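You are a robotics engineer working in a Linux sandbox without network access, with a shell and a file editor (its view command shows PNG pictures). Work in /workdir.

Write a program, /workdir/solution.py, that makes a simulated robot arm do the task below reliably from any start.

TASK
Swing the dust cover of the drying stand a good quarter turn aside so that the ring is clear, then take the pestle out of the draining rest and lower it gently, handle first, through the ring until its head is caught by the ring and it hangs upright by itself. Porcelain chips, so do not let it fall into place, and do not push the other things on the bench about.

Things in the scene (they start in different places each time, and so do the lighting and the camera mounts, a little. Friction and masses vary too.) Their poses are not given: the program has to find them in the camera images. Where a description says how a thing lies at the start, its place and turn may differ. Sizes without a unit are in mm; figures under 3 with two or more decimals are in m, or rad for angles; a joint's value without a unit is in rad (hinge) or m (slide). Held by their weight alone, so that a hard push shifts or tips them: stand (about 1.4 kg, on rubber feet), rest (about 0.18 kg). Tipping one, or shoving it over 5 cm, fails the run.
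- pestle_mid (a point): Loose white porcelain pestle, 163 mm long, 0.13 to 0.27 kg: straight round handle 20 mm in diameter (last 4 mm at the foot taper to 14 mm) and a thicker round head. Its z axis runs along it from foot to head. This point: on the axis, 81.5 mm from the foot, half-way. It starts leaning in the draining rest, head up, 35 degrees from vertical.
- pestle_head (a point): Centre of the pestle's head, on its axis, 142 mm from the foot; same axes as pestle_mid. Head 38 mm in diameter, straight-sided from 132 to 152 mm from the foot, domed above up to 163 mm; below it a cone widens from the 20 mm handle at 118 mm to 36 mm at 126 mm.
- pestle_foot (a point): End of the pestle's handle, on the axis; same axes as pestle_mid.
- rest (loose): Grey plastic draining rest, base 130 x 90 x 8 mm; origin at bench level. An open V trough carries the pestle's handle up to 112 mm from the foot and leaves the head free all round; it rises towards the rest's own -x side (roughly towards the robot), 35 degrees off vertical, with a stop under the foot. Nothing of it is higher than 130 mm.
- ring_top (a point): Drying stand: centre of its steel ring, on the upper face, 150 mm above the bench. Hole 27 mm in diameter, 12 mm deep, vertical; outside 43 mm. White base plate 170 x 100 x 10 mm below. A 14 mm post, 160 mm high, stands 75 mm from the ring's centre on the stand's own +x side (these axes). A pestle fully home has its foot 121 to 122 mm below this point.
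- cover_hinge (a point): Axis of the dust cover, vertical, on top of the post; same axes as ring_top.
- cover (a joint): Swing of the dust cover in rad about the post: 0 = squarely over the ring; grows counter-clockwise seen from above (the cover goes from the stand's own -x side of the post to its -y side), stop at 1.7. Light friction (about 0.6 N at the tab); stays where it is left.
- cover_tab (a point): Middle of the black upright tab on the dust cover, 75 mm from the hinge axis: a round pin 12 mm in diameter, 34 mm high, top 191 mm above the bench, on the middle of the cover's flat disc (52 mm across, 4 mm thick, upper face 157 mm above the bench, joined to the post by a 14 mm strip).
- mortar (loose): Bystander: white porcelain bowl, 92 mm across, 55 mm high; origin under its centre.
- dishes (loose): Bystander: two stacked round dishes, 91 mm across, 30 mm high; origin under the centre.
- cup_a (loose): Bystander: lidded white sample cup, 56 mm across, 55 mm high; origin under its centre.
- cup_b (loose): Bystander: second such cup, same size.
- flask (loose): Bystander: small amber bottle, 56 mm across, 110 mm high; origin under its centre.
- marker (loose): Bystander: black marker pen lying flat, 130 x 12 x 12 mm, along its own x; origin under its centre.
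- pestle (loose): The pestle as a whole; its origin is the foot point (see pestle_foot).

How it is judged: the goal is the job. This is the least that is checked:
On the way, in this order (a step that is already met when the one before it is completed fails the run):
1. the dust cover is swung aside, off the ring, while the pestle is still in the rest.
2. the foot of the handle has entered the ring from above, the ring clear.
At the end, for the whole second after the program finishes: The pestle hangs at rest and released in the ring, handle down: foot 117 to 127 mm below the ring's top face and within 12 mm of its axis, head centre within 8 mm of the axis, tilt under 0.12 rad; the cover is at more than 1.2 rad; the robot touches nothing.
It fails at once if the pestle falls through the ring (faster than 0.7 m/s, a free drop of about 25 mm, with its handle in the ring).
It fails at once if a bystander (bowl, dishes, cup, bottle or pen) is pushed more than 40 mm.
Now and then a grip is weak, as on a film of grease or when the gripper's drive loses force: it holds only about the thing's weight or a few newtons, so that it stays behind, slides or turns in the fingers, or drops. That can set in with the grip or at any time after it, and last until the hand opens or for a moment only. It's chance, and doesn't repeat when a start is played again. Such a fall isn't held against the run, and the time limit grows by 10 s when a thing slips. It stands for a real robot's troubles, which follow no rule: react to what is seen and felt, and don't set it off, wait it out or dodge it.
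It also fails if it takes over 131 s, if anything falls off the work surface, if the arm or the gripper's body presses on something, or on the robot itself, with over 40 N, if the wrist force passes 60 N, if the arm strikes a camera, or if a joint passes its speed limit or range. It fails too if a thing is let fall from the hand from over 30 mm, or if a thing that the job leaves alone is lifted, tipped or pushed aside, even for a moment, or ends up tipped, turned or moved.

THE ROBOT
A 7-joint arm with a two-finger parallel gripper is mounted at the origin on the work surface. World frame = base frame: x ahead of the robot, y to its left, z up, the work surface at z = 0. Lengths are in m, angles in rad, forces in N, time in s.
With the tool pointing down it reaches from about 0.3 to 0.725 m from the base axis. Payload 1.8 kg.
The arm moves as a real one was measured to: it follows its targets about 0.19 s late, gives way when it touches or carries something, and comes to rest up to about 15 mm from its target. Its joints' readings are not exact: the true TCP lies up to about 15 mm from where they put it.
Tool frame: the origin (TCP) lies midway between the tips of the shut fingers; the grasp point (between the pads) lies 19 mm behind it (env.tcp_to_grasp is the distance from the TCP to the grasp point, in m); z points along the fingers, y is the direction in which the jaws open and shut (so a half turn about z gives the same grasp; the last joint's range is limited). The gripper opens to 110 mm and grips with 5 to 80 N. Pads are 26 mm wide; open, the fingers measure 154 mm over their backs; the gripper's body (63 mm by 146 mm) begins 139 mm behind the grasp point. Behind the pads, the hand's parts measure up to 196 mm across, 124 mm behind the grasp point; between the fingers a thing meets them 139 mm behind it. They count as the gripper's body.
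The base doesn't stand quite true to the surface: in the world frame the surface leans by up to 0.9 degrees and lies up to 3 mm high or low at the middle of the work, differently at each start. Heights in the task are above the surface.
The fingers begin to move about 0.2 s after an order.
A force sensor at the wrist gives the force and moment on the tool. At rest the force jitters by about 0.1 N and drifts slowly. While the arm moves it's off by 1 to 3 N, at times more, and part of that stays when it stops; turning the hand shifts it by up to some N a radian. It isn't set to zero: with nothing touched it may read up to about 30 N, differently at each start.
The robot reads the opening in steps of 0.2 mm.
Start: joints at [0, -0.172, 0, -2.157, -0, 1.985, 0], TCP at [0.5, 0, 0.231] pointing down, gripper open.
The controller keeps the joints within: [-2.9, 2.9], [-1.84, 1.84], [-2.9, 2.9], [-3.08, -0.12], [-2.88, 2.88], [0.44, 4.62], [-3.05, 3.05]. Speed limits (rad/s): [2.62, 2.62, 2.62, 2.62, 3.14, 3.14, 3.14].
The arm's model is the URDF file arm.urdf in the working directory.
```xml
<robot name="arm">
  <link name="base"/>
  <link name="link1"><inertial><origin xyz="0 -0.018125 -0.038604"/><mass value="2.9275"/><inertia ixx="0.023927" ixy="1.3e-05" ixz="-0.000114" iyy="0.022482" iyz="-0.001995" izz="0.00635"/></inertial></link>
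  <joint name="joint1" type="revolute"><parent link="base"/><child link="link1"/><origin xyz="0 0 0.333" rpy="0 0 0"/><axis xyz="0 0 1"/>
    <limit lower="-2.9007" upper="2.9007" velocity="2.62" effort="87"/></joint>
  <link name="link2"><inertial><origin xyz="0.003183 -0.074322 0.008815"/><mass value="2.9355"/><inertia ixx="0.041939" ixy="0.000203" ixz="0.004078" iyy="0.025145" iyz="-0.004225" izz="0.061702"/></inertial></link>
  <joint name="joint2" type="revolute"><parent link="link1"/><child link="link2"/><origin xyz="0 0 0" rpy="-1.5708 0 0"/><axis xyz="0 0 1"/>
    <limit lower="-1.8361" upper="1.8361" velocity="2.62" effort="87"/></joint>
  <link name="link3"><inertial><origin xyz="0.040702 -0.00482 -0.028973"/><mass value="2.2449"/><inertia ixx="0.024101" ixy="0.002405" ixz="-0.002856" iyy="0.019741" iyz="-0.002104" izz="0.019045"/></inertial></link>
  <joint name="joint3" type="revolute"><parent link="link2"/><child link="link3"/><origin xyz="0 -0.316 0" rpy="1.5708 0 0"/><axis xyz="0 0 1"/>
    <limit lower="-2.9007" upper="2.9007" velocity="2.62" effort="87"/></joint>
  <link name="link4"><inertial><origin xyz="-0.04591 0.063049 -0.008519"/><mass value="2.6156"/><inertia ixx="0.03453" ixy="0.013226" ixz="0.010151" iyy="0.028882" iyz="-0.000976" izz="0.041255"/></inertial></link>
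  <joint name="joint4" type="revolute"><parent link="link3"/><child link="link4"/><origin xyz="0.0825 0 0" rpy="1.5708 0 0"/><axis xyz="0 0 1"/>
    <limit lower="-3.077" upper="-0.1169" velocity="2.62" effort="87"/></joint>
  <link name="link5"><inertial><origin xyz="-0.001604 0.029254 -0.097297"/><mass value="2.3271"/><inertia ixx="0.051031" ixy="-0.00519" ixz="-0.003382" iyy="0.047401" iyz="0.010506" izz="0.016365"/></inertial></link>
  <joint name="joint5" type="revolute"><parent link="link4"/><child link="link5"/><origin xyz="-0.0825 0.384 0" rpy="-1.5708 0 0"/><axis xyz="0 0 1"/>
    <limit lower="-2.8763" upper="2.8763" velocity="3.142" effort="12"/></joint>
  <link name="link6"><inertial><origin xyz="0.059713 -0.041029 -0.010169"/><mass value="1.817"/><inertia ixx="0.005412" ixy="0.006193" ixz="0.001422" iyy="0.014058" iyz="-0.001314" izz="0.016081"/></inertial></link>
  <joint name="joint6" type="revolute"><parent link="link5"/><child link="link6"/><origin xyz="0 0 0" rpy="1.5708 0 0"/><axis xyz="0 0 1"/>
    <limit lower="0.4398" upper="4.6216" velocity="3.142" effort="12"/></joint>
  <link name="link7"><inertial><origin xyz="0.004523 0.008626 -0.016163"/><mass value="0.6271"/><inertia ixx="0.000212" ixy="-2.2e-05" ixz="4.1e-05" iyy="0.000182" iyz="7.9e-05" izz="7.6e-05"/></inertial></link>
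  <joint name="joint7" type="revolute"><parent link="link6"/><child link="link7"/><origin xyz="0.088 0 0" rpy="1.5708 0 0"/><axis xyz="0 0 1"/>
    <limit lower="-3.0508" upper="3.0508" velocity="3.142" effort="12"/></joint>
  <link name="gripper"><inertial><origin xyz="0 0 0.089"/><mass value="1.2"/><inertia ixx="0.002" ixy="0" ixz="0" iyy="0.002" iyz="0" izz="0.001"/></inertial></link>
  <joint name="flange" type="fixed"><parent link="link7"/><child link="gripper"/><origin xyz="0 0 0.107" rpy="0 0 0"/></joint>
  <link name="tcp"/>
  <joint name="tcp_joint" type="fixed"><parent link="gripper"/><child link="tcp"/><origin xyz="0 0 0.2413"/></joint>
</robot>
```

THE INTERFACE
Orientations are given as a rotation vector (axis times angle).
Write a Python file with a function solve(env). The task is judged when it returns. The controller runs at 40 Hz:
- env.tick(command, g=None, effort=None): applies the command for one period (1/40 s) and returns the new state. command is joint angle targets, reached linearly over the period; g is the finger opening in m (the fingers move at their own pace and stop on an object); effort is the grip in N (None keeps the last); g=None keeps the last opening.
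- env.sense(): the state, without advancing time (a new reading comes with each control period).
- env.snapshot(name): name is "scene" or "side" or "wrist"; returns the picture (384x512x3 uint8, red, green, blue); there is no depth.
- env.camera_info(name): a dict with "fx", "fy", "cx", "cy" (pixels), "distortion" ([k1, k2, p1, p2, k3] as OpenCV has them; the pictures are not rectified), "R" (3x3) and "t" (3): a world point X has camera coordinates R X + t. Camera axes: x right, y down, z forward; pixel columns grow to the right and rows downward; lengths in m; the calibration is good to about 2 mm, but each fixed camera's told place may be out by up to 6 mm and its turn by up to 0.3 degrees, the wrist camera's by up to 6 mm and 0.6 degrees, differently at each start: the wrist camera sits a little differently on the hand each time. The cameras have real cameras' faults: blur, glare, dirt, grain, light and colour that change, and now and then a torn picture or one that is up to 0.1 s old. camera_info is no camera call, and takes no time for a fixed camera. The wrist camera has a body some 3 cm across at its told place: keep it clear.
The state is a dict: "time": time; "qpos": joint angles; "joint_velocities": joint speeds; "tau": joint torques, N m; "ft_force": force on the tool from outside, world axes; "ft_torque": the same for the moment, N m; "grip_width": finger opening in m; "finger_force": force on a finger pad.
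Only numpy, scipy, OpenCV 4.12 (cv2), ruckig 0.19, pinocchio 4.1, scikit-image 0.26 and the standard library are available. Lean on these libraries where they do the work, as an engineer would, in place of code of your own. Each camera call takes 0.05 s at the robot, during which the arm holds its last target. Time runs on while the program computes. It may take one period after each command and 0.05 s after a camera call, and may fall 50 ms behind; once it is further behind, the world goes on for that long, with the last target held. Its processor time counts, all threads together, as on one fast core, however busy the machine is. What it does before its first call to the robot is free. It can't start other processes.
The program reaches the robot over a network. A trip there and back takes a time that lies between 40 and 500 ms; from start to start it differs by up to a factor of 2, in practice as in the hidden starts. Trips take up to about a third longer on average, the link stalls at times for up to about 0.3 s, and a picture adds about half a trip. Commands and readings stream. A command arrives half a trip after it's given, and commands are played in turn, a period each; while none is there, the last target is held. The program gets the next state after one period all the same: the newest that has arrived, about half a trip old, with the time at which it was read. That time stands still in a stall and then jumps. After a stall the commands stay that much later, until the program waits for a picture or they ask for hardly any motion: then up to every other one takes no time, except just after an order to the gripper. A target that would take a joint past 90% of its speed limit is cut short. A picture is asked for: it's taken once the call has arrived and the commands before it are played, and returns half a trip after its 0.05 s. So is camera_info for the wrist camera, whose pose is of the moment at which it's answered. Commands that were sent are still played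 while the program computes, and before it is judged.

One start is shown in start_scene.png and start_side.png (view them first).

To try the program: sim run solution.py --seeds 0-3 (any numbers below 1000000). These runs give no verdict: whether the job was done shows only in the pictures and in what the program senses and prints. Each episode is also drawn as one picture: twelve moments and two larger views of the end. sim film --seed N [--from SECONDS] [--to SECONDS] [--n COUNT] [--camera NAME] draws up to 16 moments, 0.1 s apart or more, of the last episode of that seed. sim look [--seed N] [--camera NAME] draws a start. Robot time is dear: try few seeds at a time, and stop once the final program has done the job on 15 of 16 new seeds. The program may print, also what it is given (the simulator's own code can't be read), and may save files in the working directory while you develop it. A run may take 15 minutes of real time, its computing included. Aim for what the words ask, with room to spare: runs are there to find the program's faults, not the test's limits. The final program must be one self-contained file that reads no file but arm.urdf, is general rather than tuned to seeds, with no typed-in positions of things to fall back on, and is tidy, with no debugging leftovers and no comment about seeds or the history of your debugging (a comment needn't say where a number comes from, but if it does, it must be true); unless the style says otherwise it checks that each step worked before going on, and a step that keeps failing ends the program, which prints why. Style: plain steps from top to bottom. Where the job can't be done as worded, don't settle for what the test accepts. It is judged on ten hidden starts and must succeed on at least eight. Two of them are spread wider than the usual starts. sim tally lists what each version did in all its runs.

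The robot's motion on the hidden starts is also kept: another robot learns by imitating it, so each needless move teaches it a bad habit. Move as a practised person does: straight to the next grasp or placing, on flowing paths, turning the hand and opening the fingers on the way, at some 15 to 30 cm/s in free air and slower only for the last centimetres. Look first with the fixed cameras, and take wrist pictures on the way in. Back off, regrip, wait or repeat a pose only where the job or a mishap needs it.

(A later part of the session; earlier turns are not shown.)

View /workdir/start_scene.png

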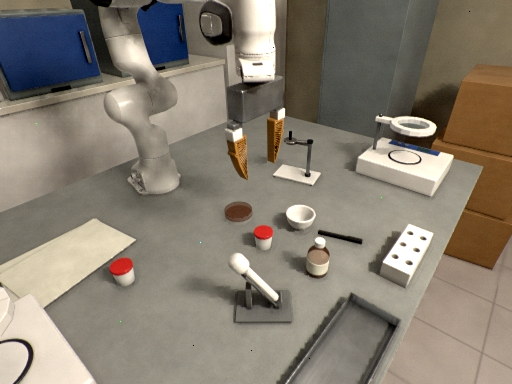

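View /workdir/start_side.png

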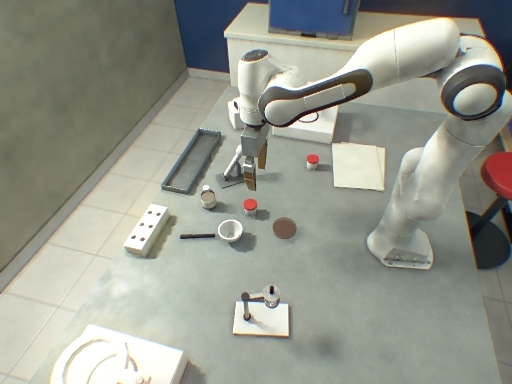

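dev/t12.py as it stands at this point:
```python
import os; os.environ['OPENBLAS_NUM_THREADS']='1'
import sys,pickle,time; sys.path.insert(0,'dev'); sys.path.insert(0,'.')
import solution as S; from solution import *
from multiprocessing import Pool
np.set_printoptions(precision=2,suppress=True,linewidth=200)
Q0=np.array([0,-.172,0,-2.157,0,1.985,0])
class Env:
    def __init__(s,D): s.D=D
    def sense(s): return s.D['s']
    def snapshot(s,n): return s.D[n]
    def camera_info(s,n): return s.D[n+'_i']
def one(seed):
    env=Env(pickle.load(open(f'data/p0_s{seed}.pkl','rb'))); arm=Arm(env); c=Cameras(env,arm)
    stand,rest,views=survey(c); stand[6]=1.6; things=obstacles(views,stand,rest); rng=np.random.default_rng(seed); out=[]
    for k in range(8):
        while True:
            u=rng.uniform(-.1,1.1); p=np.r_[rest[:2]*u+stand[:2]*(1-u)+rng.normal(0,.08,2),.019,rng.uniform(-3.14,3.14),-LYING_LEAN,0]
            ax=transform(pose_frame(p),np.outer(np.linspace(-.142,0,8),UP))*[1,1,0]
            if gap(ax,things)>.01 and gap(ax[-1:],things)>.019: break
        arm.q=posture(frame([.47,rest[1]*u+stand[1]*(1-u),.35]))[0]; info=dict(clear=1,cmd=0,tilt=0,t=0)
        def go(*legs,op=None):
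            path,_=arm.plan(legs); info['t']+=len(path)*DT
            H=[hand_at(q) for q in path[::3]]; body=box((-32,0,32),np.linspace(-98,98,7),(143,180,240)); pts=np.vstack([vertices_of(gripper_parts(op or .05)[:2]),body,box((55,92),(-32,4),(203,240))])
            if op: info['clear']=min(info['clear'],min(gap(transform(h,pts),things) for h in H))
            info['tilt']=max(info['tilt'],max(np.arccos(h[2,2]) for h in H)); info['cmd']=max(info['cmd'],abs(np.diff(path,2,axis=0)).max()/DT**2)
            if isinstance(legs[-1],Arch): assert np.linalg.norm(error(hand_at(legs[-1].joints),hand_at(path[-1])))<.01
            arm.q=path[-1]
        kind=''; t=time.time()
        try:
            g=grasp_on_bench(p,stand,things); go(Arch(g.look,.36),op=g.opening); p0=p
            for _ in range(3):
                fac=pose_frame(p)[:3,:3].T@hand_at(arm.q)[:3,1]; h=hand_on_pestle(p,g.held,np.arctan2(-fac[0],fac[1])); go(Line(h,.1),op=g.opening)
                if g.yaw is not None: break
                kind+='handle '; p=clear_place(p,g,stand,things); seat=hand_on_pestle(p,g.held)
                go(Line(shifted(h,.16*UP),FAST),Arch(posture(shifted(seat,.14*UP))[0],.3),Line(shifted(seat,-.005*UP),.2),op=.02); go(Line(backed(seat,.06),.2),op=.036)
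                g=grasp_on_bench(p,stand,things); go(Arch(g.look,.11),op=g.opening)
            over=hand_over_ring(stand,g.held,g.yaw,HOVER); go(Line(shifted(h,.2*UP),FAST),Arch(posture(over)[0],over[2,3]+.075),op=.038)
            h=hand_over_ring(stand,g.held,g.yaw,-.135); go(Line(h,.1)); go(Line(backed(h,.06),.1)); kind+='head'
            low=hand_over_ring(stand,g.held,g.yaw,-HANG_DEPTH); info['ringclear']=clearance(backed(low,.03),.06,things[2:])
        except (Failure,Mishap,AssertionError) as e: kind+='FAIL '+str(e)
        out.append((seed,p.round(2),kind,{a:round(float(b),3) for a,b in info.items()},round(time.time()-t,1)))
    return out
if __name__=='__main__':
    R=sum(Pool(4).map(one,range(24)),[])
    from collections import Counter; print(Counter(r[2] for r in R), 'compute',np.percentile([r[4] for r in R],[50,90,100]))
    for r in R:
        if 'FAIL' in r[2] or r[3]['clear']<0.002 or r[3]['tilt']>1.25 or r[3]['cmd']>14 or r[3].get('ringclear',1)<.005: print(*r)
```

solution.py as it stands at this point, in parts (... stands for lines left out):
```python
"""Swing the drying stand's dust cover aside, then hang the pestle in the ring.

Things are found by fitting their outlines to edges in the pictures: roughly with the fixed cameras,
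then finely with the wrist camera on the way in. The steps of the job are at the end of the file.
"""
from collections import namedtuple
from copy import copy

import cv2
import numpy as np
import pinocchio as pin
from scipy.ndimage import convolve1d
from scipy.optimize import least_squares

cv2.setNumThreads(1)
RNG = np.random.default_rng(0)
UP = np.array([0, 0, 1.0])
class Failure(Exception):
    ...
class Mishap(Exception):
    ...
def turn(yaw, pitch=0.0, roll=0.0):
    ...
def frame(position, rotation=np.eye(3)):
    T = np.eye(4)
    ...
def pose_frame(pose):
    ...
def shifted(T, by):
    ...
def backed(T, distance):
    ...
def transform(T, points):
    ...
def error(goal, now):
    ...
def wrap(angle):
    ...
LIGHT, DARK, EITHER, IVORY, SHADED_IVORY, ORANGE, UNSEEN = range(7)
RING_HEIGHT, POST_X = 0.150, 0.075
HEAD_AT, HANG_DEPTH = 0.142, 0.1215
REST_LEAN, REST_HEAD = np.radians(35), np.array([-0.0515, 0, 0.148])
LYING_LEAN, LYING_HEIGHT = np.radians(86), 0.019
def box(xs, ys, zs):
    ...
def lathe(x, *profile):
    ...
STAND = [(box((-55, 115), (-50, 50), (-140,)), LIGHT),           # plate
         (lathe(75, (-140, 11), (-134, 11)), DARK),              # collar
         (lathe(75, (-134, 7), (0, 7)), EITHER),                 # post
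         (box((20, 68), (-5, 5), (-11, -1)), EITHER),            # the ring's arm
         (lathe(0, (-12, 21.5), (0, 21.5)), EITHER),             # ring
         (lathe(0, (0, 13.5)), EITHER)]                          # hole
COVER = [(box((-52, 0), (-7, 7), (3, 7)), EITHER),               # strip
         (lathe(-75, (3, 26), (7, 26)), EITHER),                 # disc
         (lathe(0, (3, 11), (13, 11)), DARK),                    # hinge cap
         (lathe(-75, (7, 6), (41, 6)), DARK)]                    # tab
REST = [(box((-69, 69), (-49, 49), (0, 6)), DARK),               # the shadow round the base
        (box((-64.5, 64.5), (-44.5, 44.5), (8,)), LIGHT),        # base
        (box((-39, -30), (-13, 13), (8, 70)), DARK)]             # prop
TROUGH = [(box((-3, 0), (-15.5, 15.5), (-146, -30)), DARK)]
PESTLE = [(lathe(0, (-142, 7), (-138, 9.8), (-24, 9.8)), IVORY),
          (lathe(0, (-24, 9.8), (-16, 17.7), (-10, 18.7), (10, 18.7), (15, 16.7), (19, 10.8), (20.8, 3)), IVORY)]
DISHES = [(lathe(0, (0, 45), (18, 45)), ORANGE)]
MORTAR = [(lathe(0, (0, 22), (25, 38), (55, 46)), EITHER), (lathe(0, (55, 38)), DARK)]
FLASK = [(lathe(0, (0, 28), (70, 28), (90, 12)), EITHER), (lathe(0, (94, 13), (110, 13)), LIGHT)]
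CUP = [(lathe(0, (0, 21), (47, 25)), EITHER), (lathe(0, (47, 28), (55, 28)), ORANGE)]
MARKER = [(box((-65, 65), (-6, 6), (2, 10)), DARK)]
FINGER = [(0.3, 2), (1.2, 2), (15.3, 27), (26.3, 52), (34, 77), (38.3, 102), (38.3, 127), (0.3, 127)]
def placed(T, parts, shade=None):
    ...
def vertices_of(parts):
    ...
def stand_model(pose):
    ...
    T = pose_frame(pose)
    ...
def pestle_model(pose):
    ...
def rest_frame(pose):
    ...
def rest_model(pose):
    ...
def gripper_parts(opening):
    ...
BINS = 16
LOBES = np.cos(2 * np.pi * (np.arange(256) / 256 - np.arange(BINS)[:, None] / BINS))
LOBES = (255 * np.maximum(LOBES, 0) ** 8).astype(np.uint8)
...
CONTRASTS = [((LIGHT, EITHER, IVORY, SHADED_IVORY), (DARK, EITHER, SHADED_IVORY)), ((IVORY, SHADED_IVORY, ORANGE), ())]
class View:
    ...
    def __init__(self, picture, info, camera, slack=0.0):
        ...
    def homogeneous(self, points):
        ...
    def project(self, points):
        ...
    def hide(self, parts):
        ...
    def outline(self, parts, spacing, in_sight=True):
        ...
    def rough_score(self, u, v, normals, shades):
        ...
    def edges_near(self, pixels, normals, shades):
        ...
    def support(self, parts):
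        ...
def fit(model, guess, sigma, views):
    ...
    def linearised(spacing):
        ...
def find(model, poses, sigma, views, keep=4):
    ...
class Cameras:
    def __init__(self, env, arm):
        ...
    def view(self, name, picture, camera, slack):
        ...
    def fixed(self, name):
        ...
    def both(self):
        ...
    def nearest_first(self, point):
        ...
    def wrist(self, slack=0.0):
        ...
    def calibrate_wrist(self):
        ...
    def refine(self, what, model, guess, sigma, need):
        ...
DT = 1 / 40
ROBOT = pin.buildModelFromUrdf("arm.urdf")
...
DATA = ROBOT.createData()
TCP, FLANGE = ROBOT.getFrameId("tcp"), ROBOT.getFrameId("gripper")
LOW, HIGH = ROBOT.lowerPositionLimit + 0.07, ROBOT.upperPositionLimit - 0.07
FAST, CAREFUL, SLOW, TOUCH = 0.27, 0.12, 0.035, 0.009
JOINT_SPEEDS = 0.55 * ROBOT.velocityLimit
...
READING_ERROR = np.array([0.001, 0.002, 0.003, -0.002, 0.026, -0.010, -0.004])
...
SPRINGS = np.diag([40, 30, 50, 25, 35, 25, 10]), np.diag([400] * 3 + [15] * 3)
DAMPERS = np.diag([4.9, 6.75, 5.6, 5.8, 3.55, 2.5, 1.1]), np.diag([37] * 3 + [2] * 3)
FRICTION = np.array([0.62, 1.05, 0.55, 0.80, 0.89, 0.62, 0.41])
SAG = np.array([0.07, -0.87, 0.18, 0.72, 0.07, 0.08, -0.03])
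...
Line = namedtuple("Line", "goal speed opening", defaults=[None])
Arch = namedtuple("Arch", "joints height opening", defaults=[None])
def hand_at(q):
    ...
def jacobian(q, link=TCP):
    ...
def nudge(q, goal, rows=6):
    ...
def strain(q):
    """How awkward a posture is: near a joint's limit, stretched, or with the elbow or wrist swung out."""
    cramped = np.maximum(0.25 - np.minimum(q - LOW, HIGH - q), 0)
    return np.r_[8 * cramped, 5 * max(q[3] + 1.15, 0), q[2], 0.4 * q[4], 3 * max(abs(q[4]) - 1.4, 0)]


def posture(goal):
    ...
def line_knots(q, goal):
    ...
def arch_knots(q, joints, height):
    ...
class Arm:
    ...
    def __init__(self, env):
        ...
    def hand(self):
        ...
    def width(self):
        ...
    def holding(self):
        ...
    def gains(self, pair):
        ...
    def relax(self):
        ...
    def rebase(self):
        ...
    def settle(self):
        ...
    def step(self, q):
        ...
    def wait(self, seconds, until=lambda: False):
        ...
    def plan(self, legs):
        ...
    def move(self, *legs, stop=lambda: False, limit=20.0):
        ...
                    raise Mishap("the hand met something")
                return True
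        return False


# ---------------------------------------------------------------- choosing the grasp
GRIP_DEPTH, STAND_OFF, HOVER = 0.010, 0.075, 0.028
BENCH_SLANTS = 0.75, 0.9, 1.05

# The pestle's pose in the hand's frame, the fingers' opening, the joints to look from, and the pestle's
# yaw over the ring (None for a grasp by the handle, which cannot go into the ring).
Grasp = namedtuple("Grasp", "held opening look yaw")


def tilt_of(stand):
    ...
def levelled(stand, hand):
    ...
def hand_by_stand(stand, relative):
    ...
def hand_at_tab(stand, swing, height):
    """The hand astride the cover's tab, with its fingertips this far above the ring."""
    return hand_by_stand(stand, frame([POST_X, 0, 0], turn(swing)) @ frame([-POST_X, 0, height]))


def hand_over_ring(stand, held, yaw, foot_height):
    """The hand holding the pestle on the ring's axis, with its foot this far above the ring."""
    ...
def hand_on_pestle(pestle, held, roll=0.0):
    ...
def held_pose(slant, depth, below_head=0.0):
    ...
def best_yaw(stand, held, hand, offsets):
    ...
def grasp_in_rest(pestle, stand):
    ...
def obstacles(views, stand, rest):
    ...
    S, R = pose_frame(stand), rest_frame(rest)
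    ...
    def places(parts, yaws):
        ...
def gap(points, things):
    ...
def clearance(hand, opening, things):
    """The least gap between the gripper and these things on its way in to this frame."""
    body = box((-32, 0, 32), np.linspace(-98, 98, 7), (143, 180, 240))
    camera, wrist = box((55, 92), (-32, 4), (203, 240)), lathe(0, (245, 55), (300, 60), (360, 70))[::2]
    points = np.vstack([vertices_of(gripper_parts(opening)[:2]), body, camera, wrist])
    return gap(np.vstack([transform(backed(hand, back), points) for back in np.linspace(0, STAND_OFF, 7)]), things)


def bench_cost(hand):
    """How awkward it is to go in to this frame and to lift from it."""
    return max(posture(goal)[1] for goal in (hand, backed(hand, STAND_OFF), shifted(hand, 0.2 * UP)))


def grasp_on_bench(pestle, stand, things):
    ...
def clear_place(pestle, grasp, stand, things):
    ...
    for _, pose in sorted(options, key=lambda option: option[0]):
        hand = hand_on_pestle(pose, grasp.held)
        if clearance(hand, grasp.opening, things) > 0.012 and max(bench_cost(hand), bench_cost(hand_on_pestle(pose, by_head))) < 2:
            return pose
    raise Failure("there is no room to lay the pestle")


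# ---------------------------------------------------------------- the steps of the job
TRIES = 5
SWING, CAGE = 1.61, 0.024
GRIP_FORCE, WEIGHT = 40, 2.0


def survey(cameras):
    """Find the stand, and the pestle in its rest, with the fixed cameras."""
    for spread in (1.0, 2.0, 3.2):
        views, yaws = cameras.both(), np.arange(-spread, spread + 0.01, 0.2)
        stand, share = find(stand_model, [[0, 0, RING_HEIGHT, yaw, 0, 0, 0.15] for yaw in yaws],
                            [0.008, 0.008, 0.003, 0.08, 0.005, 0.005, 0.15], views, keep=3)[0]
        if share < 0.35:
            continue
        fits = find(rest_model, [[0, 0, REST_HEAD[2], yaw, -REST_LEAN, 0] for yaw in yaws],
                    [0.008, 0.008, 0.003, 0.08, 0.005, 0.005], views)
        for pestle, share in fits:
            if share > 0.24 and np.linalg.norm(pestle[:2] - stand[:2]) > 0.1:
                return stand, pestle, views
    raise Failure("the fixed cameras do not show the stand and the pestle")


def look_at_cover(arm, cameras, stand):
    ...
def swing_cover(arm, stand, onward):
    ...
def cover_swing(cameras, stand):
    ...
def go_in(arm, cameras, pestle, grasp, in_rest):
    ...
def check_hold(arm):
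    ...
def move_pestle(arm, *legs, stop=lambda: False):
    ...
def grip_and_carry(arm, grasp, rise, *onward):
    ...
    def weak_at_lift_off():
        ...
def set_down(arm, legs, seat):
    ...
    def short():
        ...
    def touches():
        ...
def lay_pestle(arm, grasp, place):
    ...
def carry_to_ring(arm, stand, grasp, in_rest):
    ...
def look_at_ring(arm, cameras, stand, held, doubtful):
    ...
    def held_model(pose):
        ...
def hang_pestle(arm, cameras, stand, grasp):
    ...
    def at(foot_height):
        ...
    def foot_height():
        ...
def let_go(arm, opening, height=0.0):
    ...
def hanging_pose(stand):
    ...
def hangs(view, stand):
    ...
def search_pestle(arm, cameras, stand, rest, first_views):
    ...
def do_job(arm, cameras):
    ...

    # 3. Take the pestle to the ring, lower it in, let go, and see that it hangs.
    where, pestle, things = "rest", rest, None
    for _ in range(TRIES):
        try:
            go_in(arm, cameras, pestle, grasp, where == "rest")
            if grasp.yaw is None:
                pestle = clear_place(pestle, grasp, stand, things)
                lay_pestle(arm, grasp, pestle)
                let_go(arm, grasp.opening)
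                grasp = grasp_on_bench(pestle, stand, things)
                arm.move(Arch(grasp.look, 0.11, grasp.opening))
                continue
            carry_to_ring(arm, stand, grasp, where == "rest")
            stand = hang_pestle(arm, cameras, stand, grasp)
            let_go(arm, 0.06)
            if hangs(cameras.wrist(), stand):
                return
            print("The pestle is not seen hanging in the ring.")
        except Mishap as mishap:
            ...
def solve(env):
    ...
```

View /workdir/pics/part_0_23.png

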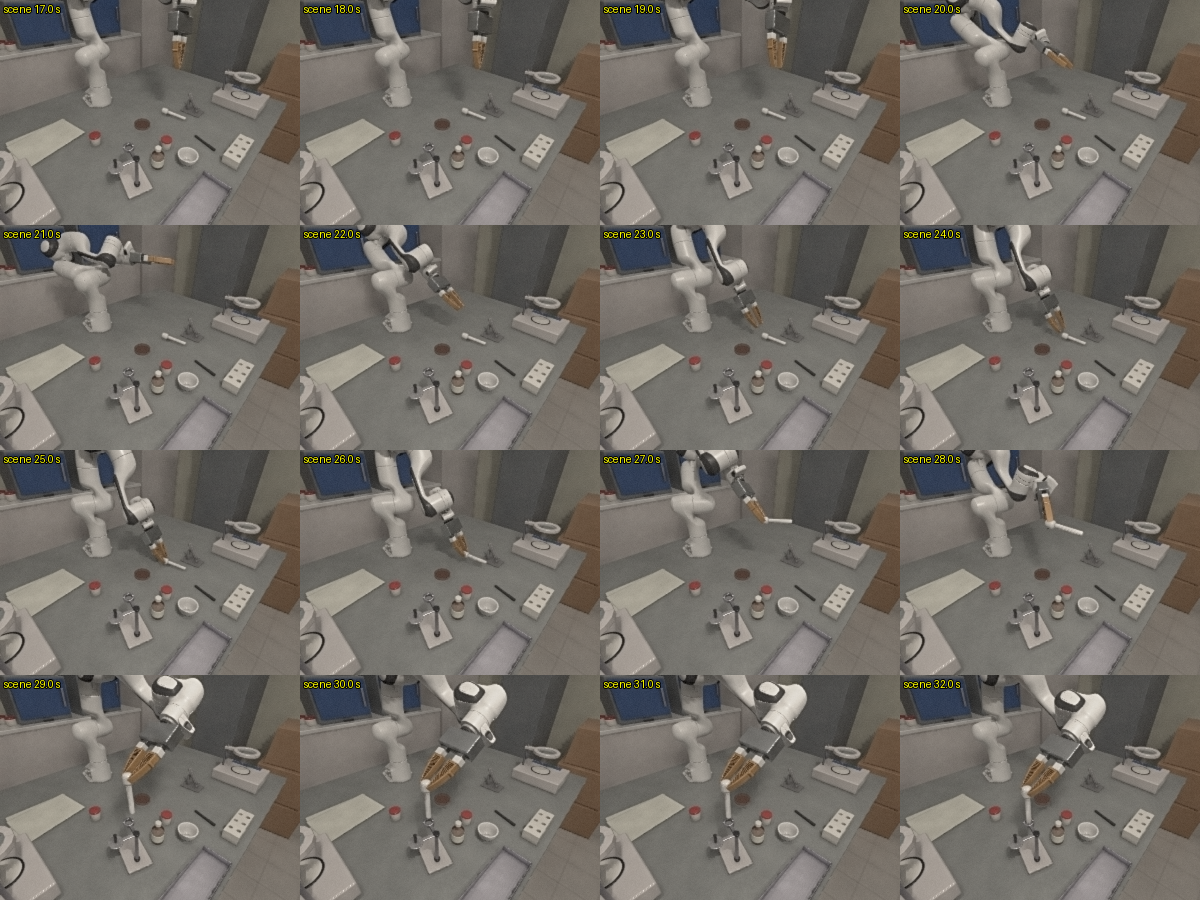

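```bash
cd /workdir; python - <<'E'
s=open('solution.py').read()
def R(a,b):
    global s
    assert s.count(a)>=1,a
    s=s.replace(a,b)
a=s.index("def bench_cost("); b=s.index("# ---------------------------------------------------------------- the steps")
s=s[:a]+'''def can_take(hand, opening, things, room, most):
    """Whether going in to this frame and lifting from it leaves this much room and is at most this awkward."""
    return (clearance(hand, opening, things) > room
            and all(posture(goal)[1] < most for goal in (backed(hand, STAND_OFF), shifted(hand, 0.2 * UP), hand)))


def grasp_by_head(pestle, stand, things, room, most):
    """A lying pestle's head, with the hand leaning along it so that it can be brought upright; or None."""
    for roll, slant in product((0, -0.3, 0.3), (0.75, 0.9, 1.05)):
        held = held_pose(slant, 0.007)
        hand = hand_on_pestle(pestle, held, roll)
        if can_take(hand, 0.054, things, room, most):
            cost, yaw = best_yaw(stand, held, hand, np.linspace(-np.pi, np.pi, 10, endpoint=False))
            if np.isfinite(cost):
                return Grasp(held, 0.054, posture(backed(hand, STAND_OFF))[0], yaw)


def grasp_by_handle(pestle, things, room, most):
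    """A lying pestle's handle, from above; or None."""
    for lean, roll, below in product((0, 0.4, -0.4), (0, -0.3, 0.3), (0.045, 0.07, 0.095, 0.12)):
        held = held_pose(-pestle[4] - lean, 0.007 - 0.008 * abs(lean), below)
        hand = hand_on_pestle(pestle, held, roll)
        if can_take(hand, 0.036, things, room, most):
            return Grasp(held, 0.036, posture(backed(hand, STAND_OFF))[0], None)


def grasp_on_bench(pestle, stand, things):
    """Take a fallen pestle by the head or, where that is cramped, by the handle."""
    for room, most in ((0.01, 5), (0.004, 10), (-0.004, 15), (-0.02, 15)):
        grasp = grasp_by_head(pestle, stand, things, room, most) or grasp_by_handle(pestle, things, room, most)
        if grasp:
            return grasp
    raise Failure("the pestle has fallen where the arm cannot take it")


def clear_place(pestle, grasp, stand, things):
    """A free pose close by in which to lay the pestle, and the grasp by the head that it allows."""
    options = []
    for reach, bearing, facing in product(np.arange(0.44, 0.61, 0.04), np.arange(-0.7, 0.71, 0.1), np.arange(-1.8, 1.9, 0.6)):
        pose = np.r_[reach * turn(bearing)[:2, 0], stand[2] - RING_HEIGHT + LYING_HEIGHT, bearing + facing, -LYING_LEAN, 0]
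        axis = transform(pose_frame(pose), np.outer(np.linspace(-HEAD_AT, 0, 6), UP))
        room = gap(axis * [1, 1, 0], things)
        if room > 0.035:
            effort = np.linalg.norm(pose[:2] - pestle[:2]) + 0.05 * abs(wrap(pose[3] - pestle[3]))
            options.append((effort - 8 * min(room, 0.07), pose))
    for _, pose in sorted(options, key=lambda option: option[0]):
        if can_take(hand_on_pestle(pose, grasp.held), grasp.opening, things, 0.015, 3):
            by_head = grasp_by_head(pose, stand, things, 0.018, 4)
            if by_head:
                return pose, by_head
    raise Failure("there is no room to lay the pestle")


'''+s[b:]
R("BENCH_SLANTS = 0.75, 0.9, 1.05\n","")
R("from copy import copy\n","from copy import copy\nfrom itertools import product\n")
R('''                pestle = clear_place(pestle, grasp, stand, things)
                lay_pestle(arm, grasp, pestle)
                let_go(arm, grasp.opening)
                grasp = grasp_on_bench(pestle, stand, things)
                arm.move(Arch(grasp.look, 0.11, grasp.opening))
                continue
''','''                pestle, by_head = clear_place(pestle, grasp, stand, things)
                lay_pestle(arm, grasp, pestle)
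                let_go(arm, grasp.opening)
                grasp = by_head
                arm.move(Arch(grasp.look, 0.11, grasp.opening))
                go_in(arm, cameras, pestle, grasp, False)
''')
open('solution.py','w').write(s)
s=open('dev/t12.py').read()
s=s.replace("p=clear_place(p,g,stand,things)","p,g2=clear_place(p,g,stand,things)").replace("g=grasp_on_bench(p,stand,things); go(Arch(g.look,.11)","g=g2; go(Arch(g.look,.11)").replace("np.arccos(h[2,2])","np.arccos(min(h[2,2],1))")
open('dev/t12.py','w').write(s)
E
python dev/t12.py
```

```text
Counter({'head': 116, 'handle head': 76}) compute [0.2 0.4 0.6]
3 [ 0.47 -0.1   0.02 -0.2  -1.5   0.  ] handle head {'clear': 0.017, 'cmd': 7.4, 'tilt': 1.312, 't': 16.5, 'ringclear': 0.012} 0.4
6 [ 0.54  0.07  0.02 -0.02 -1.5   0.  ] head {'clear': 0.016, 'cmd': 7.262, 'tilt': 1.359, 't': 11.825, 'ringclear': 0.013} 0.2
10 [ 0.47 -0.1   0.02 -0.2  -1.5   0.  ] handle head {'clear': -0.003, 'cmd': 12.666, 'tilt': 2.225, 't': 25.475, 'ringclear': 0.022} 0.4
15 [ 0.34  0.2   0.02 -1.88 -1.5   0.  ] head {'clear': 0.019, 'cmd': 7.677, 'tilt': 1.056, 't': 9.875, 'ringclear': 0.001} 0.2
16 [ 0.47  0.1   0.02  0.2  -1.5   0.  ] handle head {'clear': 0.019, 'cmd': 12.063, 'tilt': 1.871, 't': 23.65, 'ringclear': 0.006} 0.4
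17 [ 0.46  0.14  0.02 -0.3  -1.5   0.  ] handle head {'clear': 0.02, 'cmd': 10.007, 'tilt': 1.056, 't': 16.25, 'ringclear': 0.003} 0.4
17 [ 0.47  0.1   0.02  0.2  -1.5   0.  ] handle head {'clear': 0.025, 'cmd': 7.652, 'tilt': 2.006, 't': 21.325, 'ringclear': 0.012} 0.5
22 [ 0.46  0.08  0.02  0.15 -1.5   0.  ] head {'clear': -0.015, 'cmd': 12.779, 'tilt': 1.862, 't': 18.2, 'ringclear': 0.011} 0.2
22 [ 0.46 -0.02  0.02 -0.55 -1.5   0.  ] head {'clear': 0.017, 'cmd': 7.214, 'tilt': 1.636, 't': 12.275, 'ringclear': 0.014} 0.2
23 [ 0.5   0.14  0.02 -0.16 -1.5   0.  ] head {'clear': 0.037, 'cmd': 7.444, 'tilt': 1.316, 't': 10.825, 'ringclear': 0.024} 0.2
```

```bash
cd /workdir; python - <<'E'
s=open('solution.py').read()
def R(a,b):
    global s
    assert s.count(a)>=1,a
    s=s.replace(a,b)
R('''    return np.r_[8 * cramped, 5 * max(q[3] + 1.15, 0), q[2], 0.4 * q[4], 3 * max(abs(q[4]) - 1.4, 0)]''',
'''    beyond = np.maximum([q[3] + 1.15, abs(q[4]) - 1.4, q[5] - 2.7], 0)
    return np.r_[8 * cramped, 6 * beyond, q[2], 0.4 * q[4]]''')
R('''    """The hand astride the cover's tab, with its fingertips this far above the ring."""
    return hand_by_stand(stand, frame([POST_X, 0, 0], turn(swing)) @ frame([-POST_X, 0, height]))
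''','''    """The hand astride the cover's tab, with its fingertips this far above the ring.
    It turns with the cover as far as the last joint allows."""
    most = np.arctan2(stand[1] - POST_X, stand[0] + POST_X) + 2.75 - stand[3]
    tab = frame([POST_X, 0, 0], turn(swing)) @ frame([-POST_X, 0, height])
    return hand_by_stand(stand, frame(tab[:3, 3], turn(min(swing, most))))
''')
R("for spread in (1.0, 2.0, 3.2):","for spread in (1.4, 1.4, 3.2):")
open('solution.py','w').write(s)
E
python dev/t12.py
cat > dev/t13.py <<'E'
import os; os.environ['OPENBLAS_NUM_THREADS']='1'
import sys,pickle,time; sys.path.insert(0,'.')
from solution import *
from multiprocessing import Pool
np.set_printoptions(precision=2,suppress=True,linewidth=200)
D=pickle.load(open('data/p0_s0.pkl','rb'))
class Env:
    def sense(s): return D['s']
def one(seed):
    rng=np.random.default_rng(seed); arm=Arm(Env()); sg=rng.choice([-1,1])
    while True:
        stand=np.r_[rng.uniform(.33,.64),sg*rng.uniform(.1,.42),.15,rng.uniform(-.8,.8),0,0,rng.uniform(0,.45)]
        yaw=rng.uniform(-1.2,1.2); rest=np.r_[np.array([rng.uniform(.39,.67),-sg*rng.uniform(.1,.42),0])+turn(yaw)@REST_HEAD,yaw,-REST_LEAN,0]
        if np.hypot(*stand[:2])<.72 and np.hypot(*rest[:2])<.72: break
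    info=dict(acc=0,t=0,qm=9,tab=1,trough=1); step='grasp'
    def go(*legs):
        path,_=arm.plan(legs); info['t']+=len(path)*DT; info['acc']=max(info['acc'],abs(np.diff(path,2,axis=0)).max()/DT**2)
        info['qm']=min(info['qm'],np.minimum(path-LOW,HIGH-path).min()); arm.q=path[-1]; return [hand_at(q) for q in path]
    try:
        g=grasp_in_rest(rest,stand); info['slant']=-g.held[4]; step='tab'
        a=hand_at_tab(stand,stand[6],.075); q,c=posture(a); assert np.isfinite(c); go(Arch(q,.236)); step='swing'
        arm.move=lambda *l,**k:go(*l); swing_cover(arm,stand,Arch(g.look,.265)); step='pick'
        h=hand_on_pestle(rest,g.held); go(Line(h,.1)); over=hand_over_ring(stand,g.held,g.yaw,HOVER); step='carry'
        H=go(Line(shifted(h,.06*UP),FAST),Arch(posture(over)[0],over[2,3]+.075)); step='insert'
        ax=np.array([transform(x@pose_frame(g.held),np.outer(np.linspace(-.138,-.03,8),UP)) for x in H])
        tab=hand_at_tab(stand,1.62,0)[:2,3]; post=transform(pose_frame(stand),[POST_X,0,0])[:2]
        info['tab']=gap(ax.reshape(-1,3)-[0,0,.004],np.array([[*tab,.016,.191],[*tab,.036,.157],[*post,.021,.163],[*stand[:2],.032,.15]]))
        tr=transform(pose_frame(rest),[[-.012,y,z] for y in(-.015,0,.015) for z in np.linspace(-.142,-.03,12)])
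        up=ax[[x[2,3]>h[2,3]+.05 for x in H]].reshape(-1,3); info['trough']=np.linalg.norm(up[:,None]-tr,axis=2).min()-.01
        h=hand_over_ring(stand,g.held,g.yaw,-.135); go(Line(h,.1)); go(Line(backed(h,.06),.1)); step='ok'
    except (Failure,Mishap,AssertionError) as e: step='FAIL '+step+str(e)
    return step,stand[[0,1,3]],rest[[0,1,3]],{a:round(float(b),3) for a,b in info.items()}
if __name__=='__main__':
    R=Pool(4).map(one,range(600)); from collections import Counter; print(Counter(r[0] for r in R),Counter(r[3].get('slant') for r in R))
    for k in 'acc','qm','tab','trough','t': print(k,np.percentile([r[3][k] for r in R],[0,5,50,95,100]).round(3).tolist())
    for r in [r for r in R if r[0]!='ok' or r[3]['acc']>13 or r[3]['tab']<.012 or r[3]['trough']<.008][:25]: print(*r)
E
python dev/t13.py
```

```text
Counter({'head': 110, 'handle head': 82}) compute [0.2 0.4 0.7]
1 [ 0.46  0.14  0.02 -0.3  -1.5   0.  ] handle head {'clear': 0.017, 'cmd': 7.591, 'tilt': 1.052, 't': 14.25, 'ringclear': 0.004} 0.4
1 [ 0.46  0.14  0.02 -0.3  -1.5   0.  ] handle head {'clear': 0.017, 'cmd': 7.591, 'tilt': 1.052, 't': 14.325, 'ringclear': 0.004} 0.4
1 [ 0.46  0.14  0.02 -0.3  -1.5   0.  ] handle head {'clear': 0.017, 'cmd': 7.668, 'tilt': 1.052, 't': 14.825, 'ringclear': 0.004} 0.4
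1 [ 0.46  0.14  0.02 -0.3  -1.5   0.  ] handle head {'clear': 0.017, 'cmd': 7.591, 'tilt': 1.052, 't': 15.425, 'ringclear': 0.004} 0.4
15 [ 0.43 -0.09  0.01 -0.8  -1.5   0.  ] handle head {'clear': 0.019, 'cmd': 7.671, 'tilt': 1.056, 't': 15.375, 'ringclear': 0.001} 0.5
15 [ 0.34  0.2   0.02 -1.88 -1.5   0.  ] head {'clear': 0.019, 'cmd': 7.677, 'tilt': 1.056, 't': 9.875, 'ringclear': 0.001} 0.2
15 [ 0.56 -0.2   0.02 -0.61 -1.5   0.  ] head {'clear': 0.026, 'cmd': 7.669, 'tilt': 1.056, 't': 8.9, 'ringclear': 0.001} 0.2
Counter({'ok': 569, "FAIL swingthe way is out of the arm's reach": 31}) Counter({0.209: 517, 0.0: 47, 0.419: 36})
acc [2.495, 4.449, 7.172, 7.59, 9.969]
qm [0.102, 0.167, 0.496, 0.85, 0.85]
tab [0.021, 0.026, 0.028, 1.0, 1.0]
trough [0.033, 0.033, 0.034, 1.0, 1.0]
t [1.5, 2.15, 12.725, 14.851, 15.925]
FAIL swingthe way is out of the arm's reach [ 0.59 -0.32  0.2 ] [0.38 0.25 0.46] {'acc': 3.718, 't': 1.825, 'qm': 0.85, 'tab': 1.0, 'trough': 1.0, 'slant': 0.209}
FAIL swingthe way is out of the arm's reach [0.64 0.32 0.35] [ 0.5  -0.39 -0.46] {'acc': 3.601, 't': 1.7, 'qm': 0.85, 'tab': 1.0, 'trough': 1.0, 'slant': 0.0}
FAIL swingthe way is out of the arm's reach [0.61 0.34 0.61] [ 0.53 -0.22  0.56] {'acc': 3.226, 't': 1.725, 'qm': 0.85, 'tab': 1.0, 'trough': 1.0, 'slant': 0.0}
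FAIL swingthe way is out of the arm's reach [0.57 0.41 0.4 ] [ 0.41 -0.33  1.05] {'acc': 3.033, 't': 1.9, 'qm': 0.85, 'tab': 1.0, 'trough': 1.0, 'slant': 0.209}
FAIL swingthe way is out of the arm's reach [ 0.62 -0.29 -0.31] [ 0.46  0.3  -0.31] {'acc': 2.975, 't': 1.675, 'qm': 0.85, 'tab': 1.0, 'trough': 1.0, 'slant': 0.0}
FAIL swingthe way is out of the arm's reach [ 0.59 -0.4  -0.14] [0.61 0.38 0.1 ] {'acc': 3.031, 't': 2.0, 'qm': 0.85, 'tab': 1.0, 'trough': 1.0, 'slant': 0.0}
FAIL swingthe way is out of the arm's reach [ 0.55 -0.37  0.18] [ 0.53  0.2  -0.16] {'acc': 3.274, 't': 1.95, 'qm': 0.85, 'tab': 1.0, 'trough': 1.0, 'slant': 0.0}
FAIL swingthe way is out of the arm's reach [0.6  0.36 0.68] [ 0.46 -0.32 -0.41] {'acc': 3.245, 't': 1.8, 'qm': 0.85, 'tab': 1.0, 'trough': 1.0, 'slant': 0.0}
FAIL swingthe way is out of the arm's reach [ 0.63 -0.31  0.29] [ 0.47  0.35 -0.61] {'acc': 3.348, 't': 1.775, 'qm': 0.85, 'tab': 1.0, 'trough': 1.0, 'slant': 0.0}
FAIL swingthe way is out of the arm's reach [ 0.57 -0.4  -0.63] [0.61 0.25 0.16] {'acc': 2.722, 't': 2.05, 'qm': 0.85, 'tab': 1.0, 'trough': 1.0, 'slant': 0.0}
FAIL swingthe way is out of the arm's reach [ 0.61 -0.25  0.36] [0.55 0.12 0.96] {'acc': 3.967, 't': 1.575, 'qm': 0.85, 'tab': 1.0, 'trough': 1.0, 'slant': 0.209}
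FAIL swingthe way is out of the arm's reach [0.59 0.41 0.39] [ 0.51 -0.43  0.5 ] {'acc': 3.244, 't': 1.95, 'qm': 0.85, 'tab': 1.0, 'trough': 1.0, 'slant': 0.209}
FAIL swingthe way is out of the arm's reach [0.6  0.39 0.21] [ 0.46 -0.2  -0.58] {'acc': 3.313, 't': 1.85, 'qm': 0.85, 'tab': 1.0, 'trough': 1.0, 'slant': 0.0}
FAIL swingthe way is out of the arm's reach [ 0.58 -0.36  0.44] [ 0.41  0.25 -0.98] {'acc': 3.507, 't': 1.9, 'qm': 0.85, 'tab': 1.0, 'trough': 1.0, 'slant': 0.0}
FAIL swingthe way is out of the arm's reach [ 0.63 -0.3   0.54] [ 0.35  0.28 -0.55] {'acc': 4.184, 't': 1.775, 'qm': 0.85, 'tab': 1.0, 'trough': 1.0, 'slant': 0.0}
FAIL swingthe way is out of the arm's reach [ 0.6  -0.35 -0.47] [0.57 0.07 1.07] {'acc': 2.887, 't': 1.9, 'qm': 0.85, 'tab': 1.0, 'trough': 1.0, 'slant': 0.209}
FAIL swingthe way is out of the arm's reach [ 0.62 -0.28  0.48] [0.5  0.26 0.14] {'acc': 4.452, 't': 1.675, 'qm': 0.85, 'tab': 1.0, 'trough': 1.0, 'slant': 0.0}
FAIL swingthe way is out of the arm's reach [ 0.6  -0.37 -0.08] [0.57 0.21 0.51] {'acc': 3.218, 't': 1.975, 'qm': 0.85, 'tab': 1.0, 'trough': 1.0, 'slant': 0.0}
FAIL swingthe way is out of the arm's reach [ 0.56 -0.37  0.08] [0.56 0.35 0.85] {'acc': 3.128, 't': 1.95, 'qm': 0.85, 'tab': 1.0, 'trough': 1.0, 'slant': 0.209}
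FAIL swingthe way is out of the arm's reach [ 0.55 -0.41  0.46] [ 0.4   0.4  -0.98] {'acc': 3.185, 't': 2.025, 'qm': 0.85, 'tab': 1.0, 'trough': 1.0, 'slant': 0.0}
FAIL swingthe way is out of the arm's reach [ 0.59 -0.31  0.01] [0.39 0.13 0.75] {'acc': 2.712, 't': 1.75, 'qm': 0.85, 'tab': 1.0, 'trough': 1.0, 'slant': 0.419}
FAIL swingthe way is out of the arm's reach [ 0.59 -0.31  0.14] [0.34 0.25 0.11] {'acc': 2.893, 't': 1.725, 'qm': 0.85, 'tab': 1.0, 'trough': 1.0, 'slant': 0.0}
FAIL swingthe way is out of the arm's reach [ 0.62 -0.24  0.39] [ 0.59  0.29 -0.58] {'acc': 3.751, 't': 1.5, 'qm': 0.85, 'tab': 1.0, 'trough': 1.0, 'slant': 0.0}
FAIL swingthe way is out of the arm's reach [ 0.53 -0.42 -0.45] [ 0.53  0.15 -0.08] {'acc': 2.495, 't': 2.15, 'qm': 0.85, 'tab': 1.0, 'trough': 1.0, 'slant': 0.0}
FAIL swingthe way is out of the arm's reach [ 0.64 -0.21  0.15] [ 0.43  0.39 -0.71] {'acc': 3.435, 't': 1.5, 'qm': 0.85, 'tab': 1.0, 'trough': 1.0, 'slant': 0.209}
```

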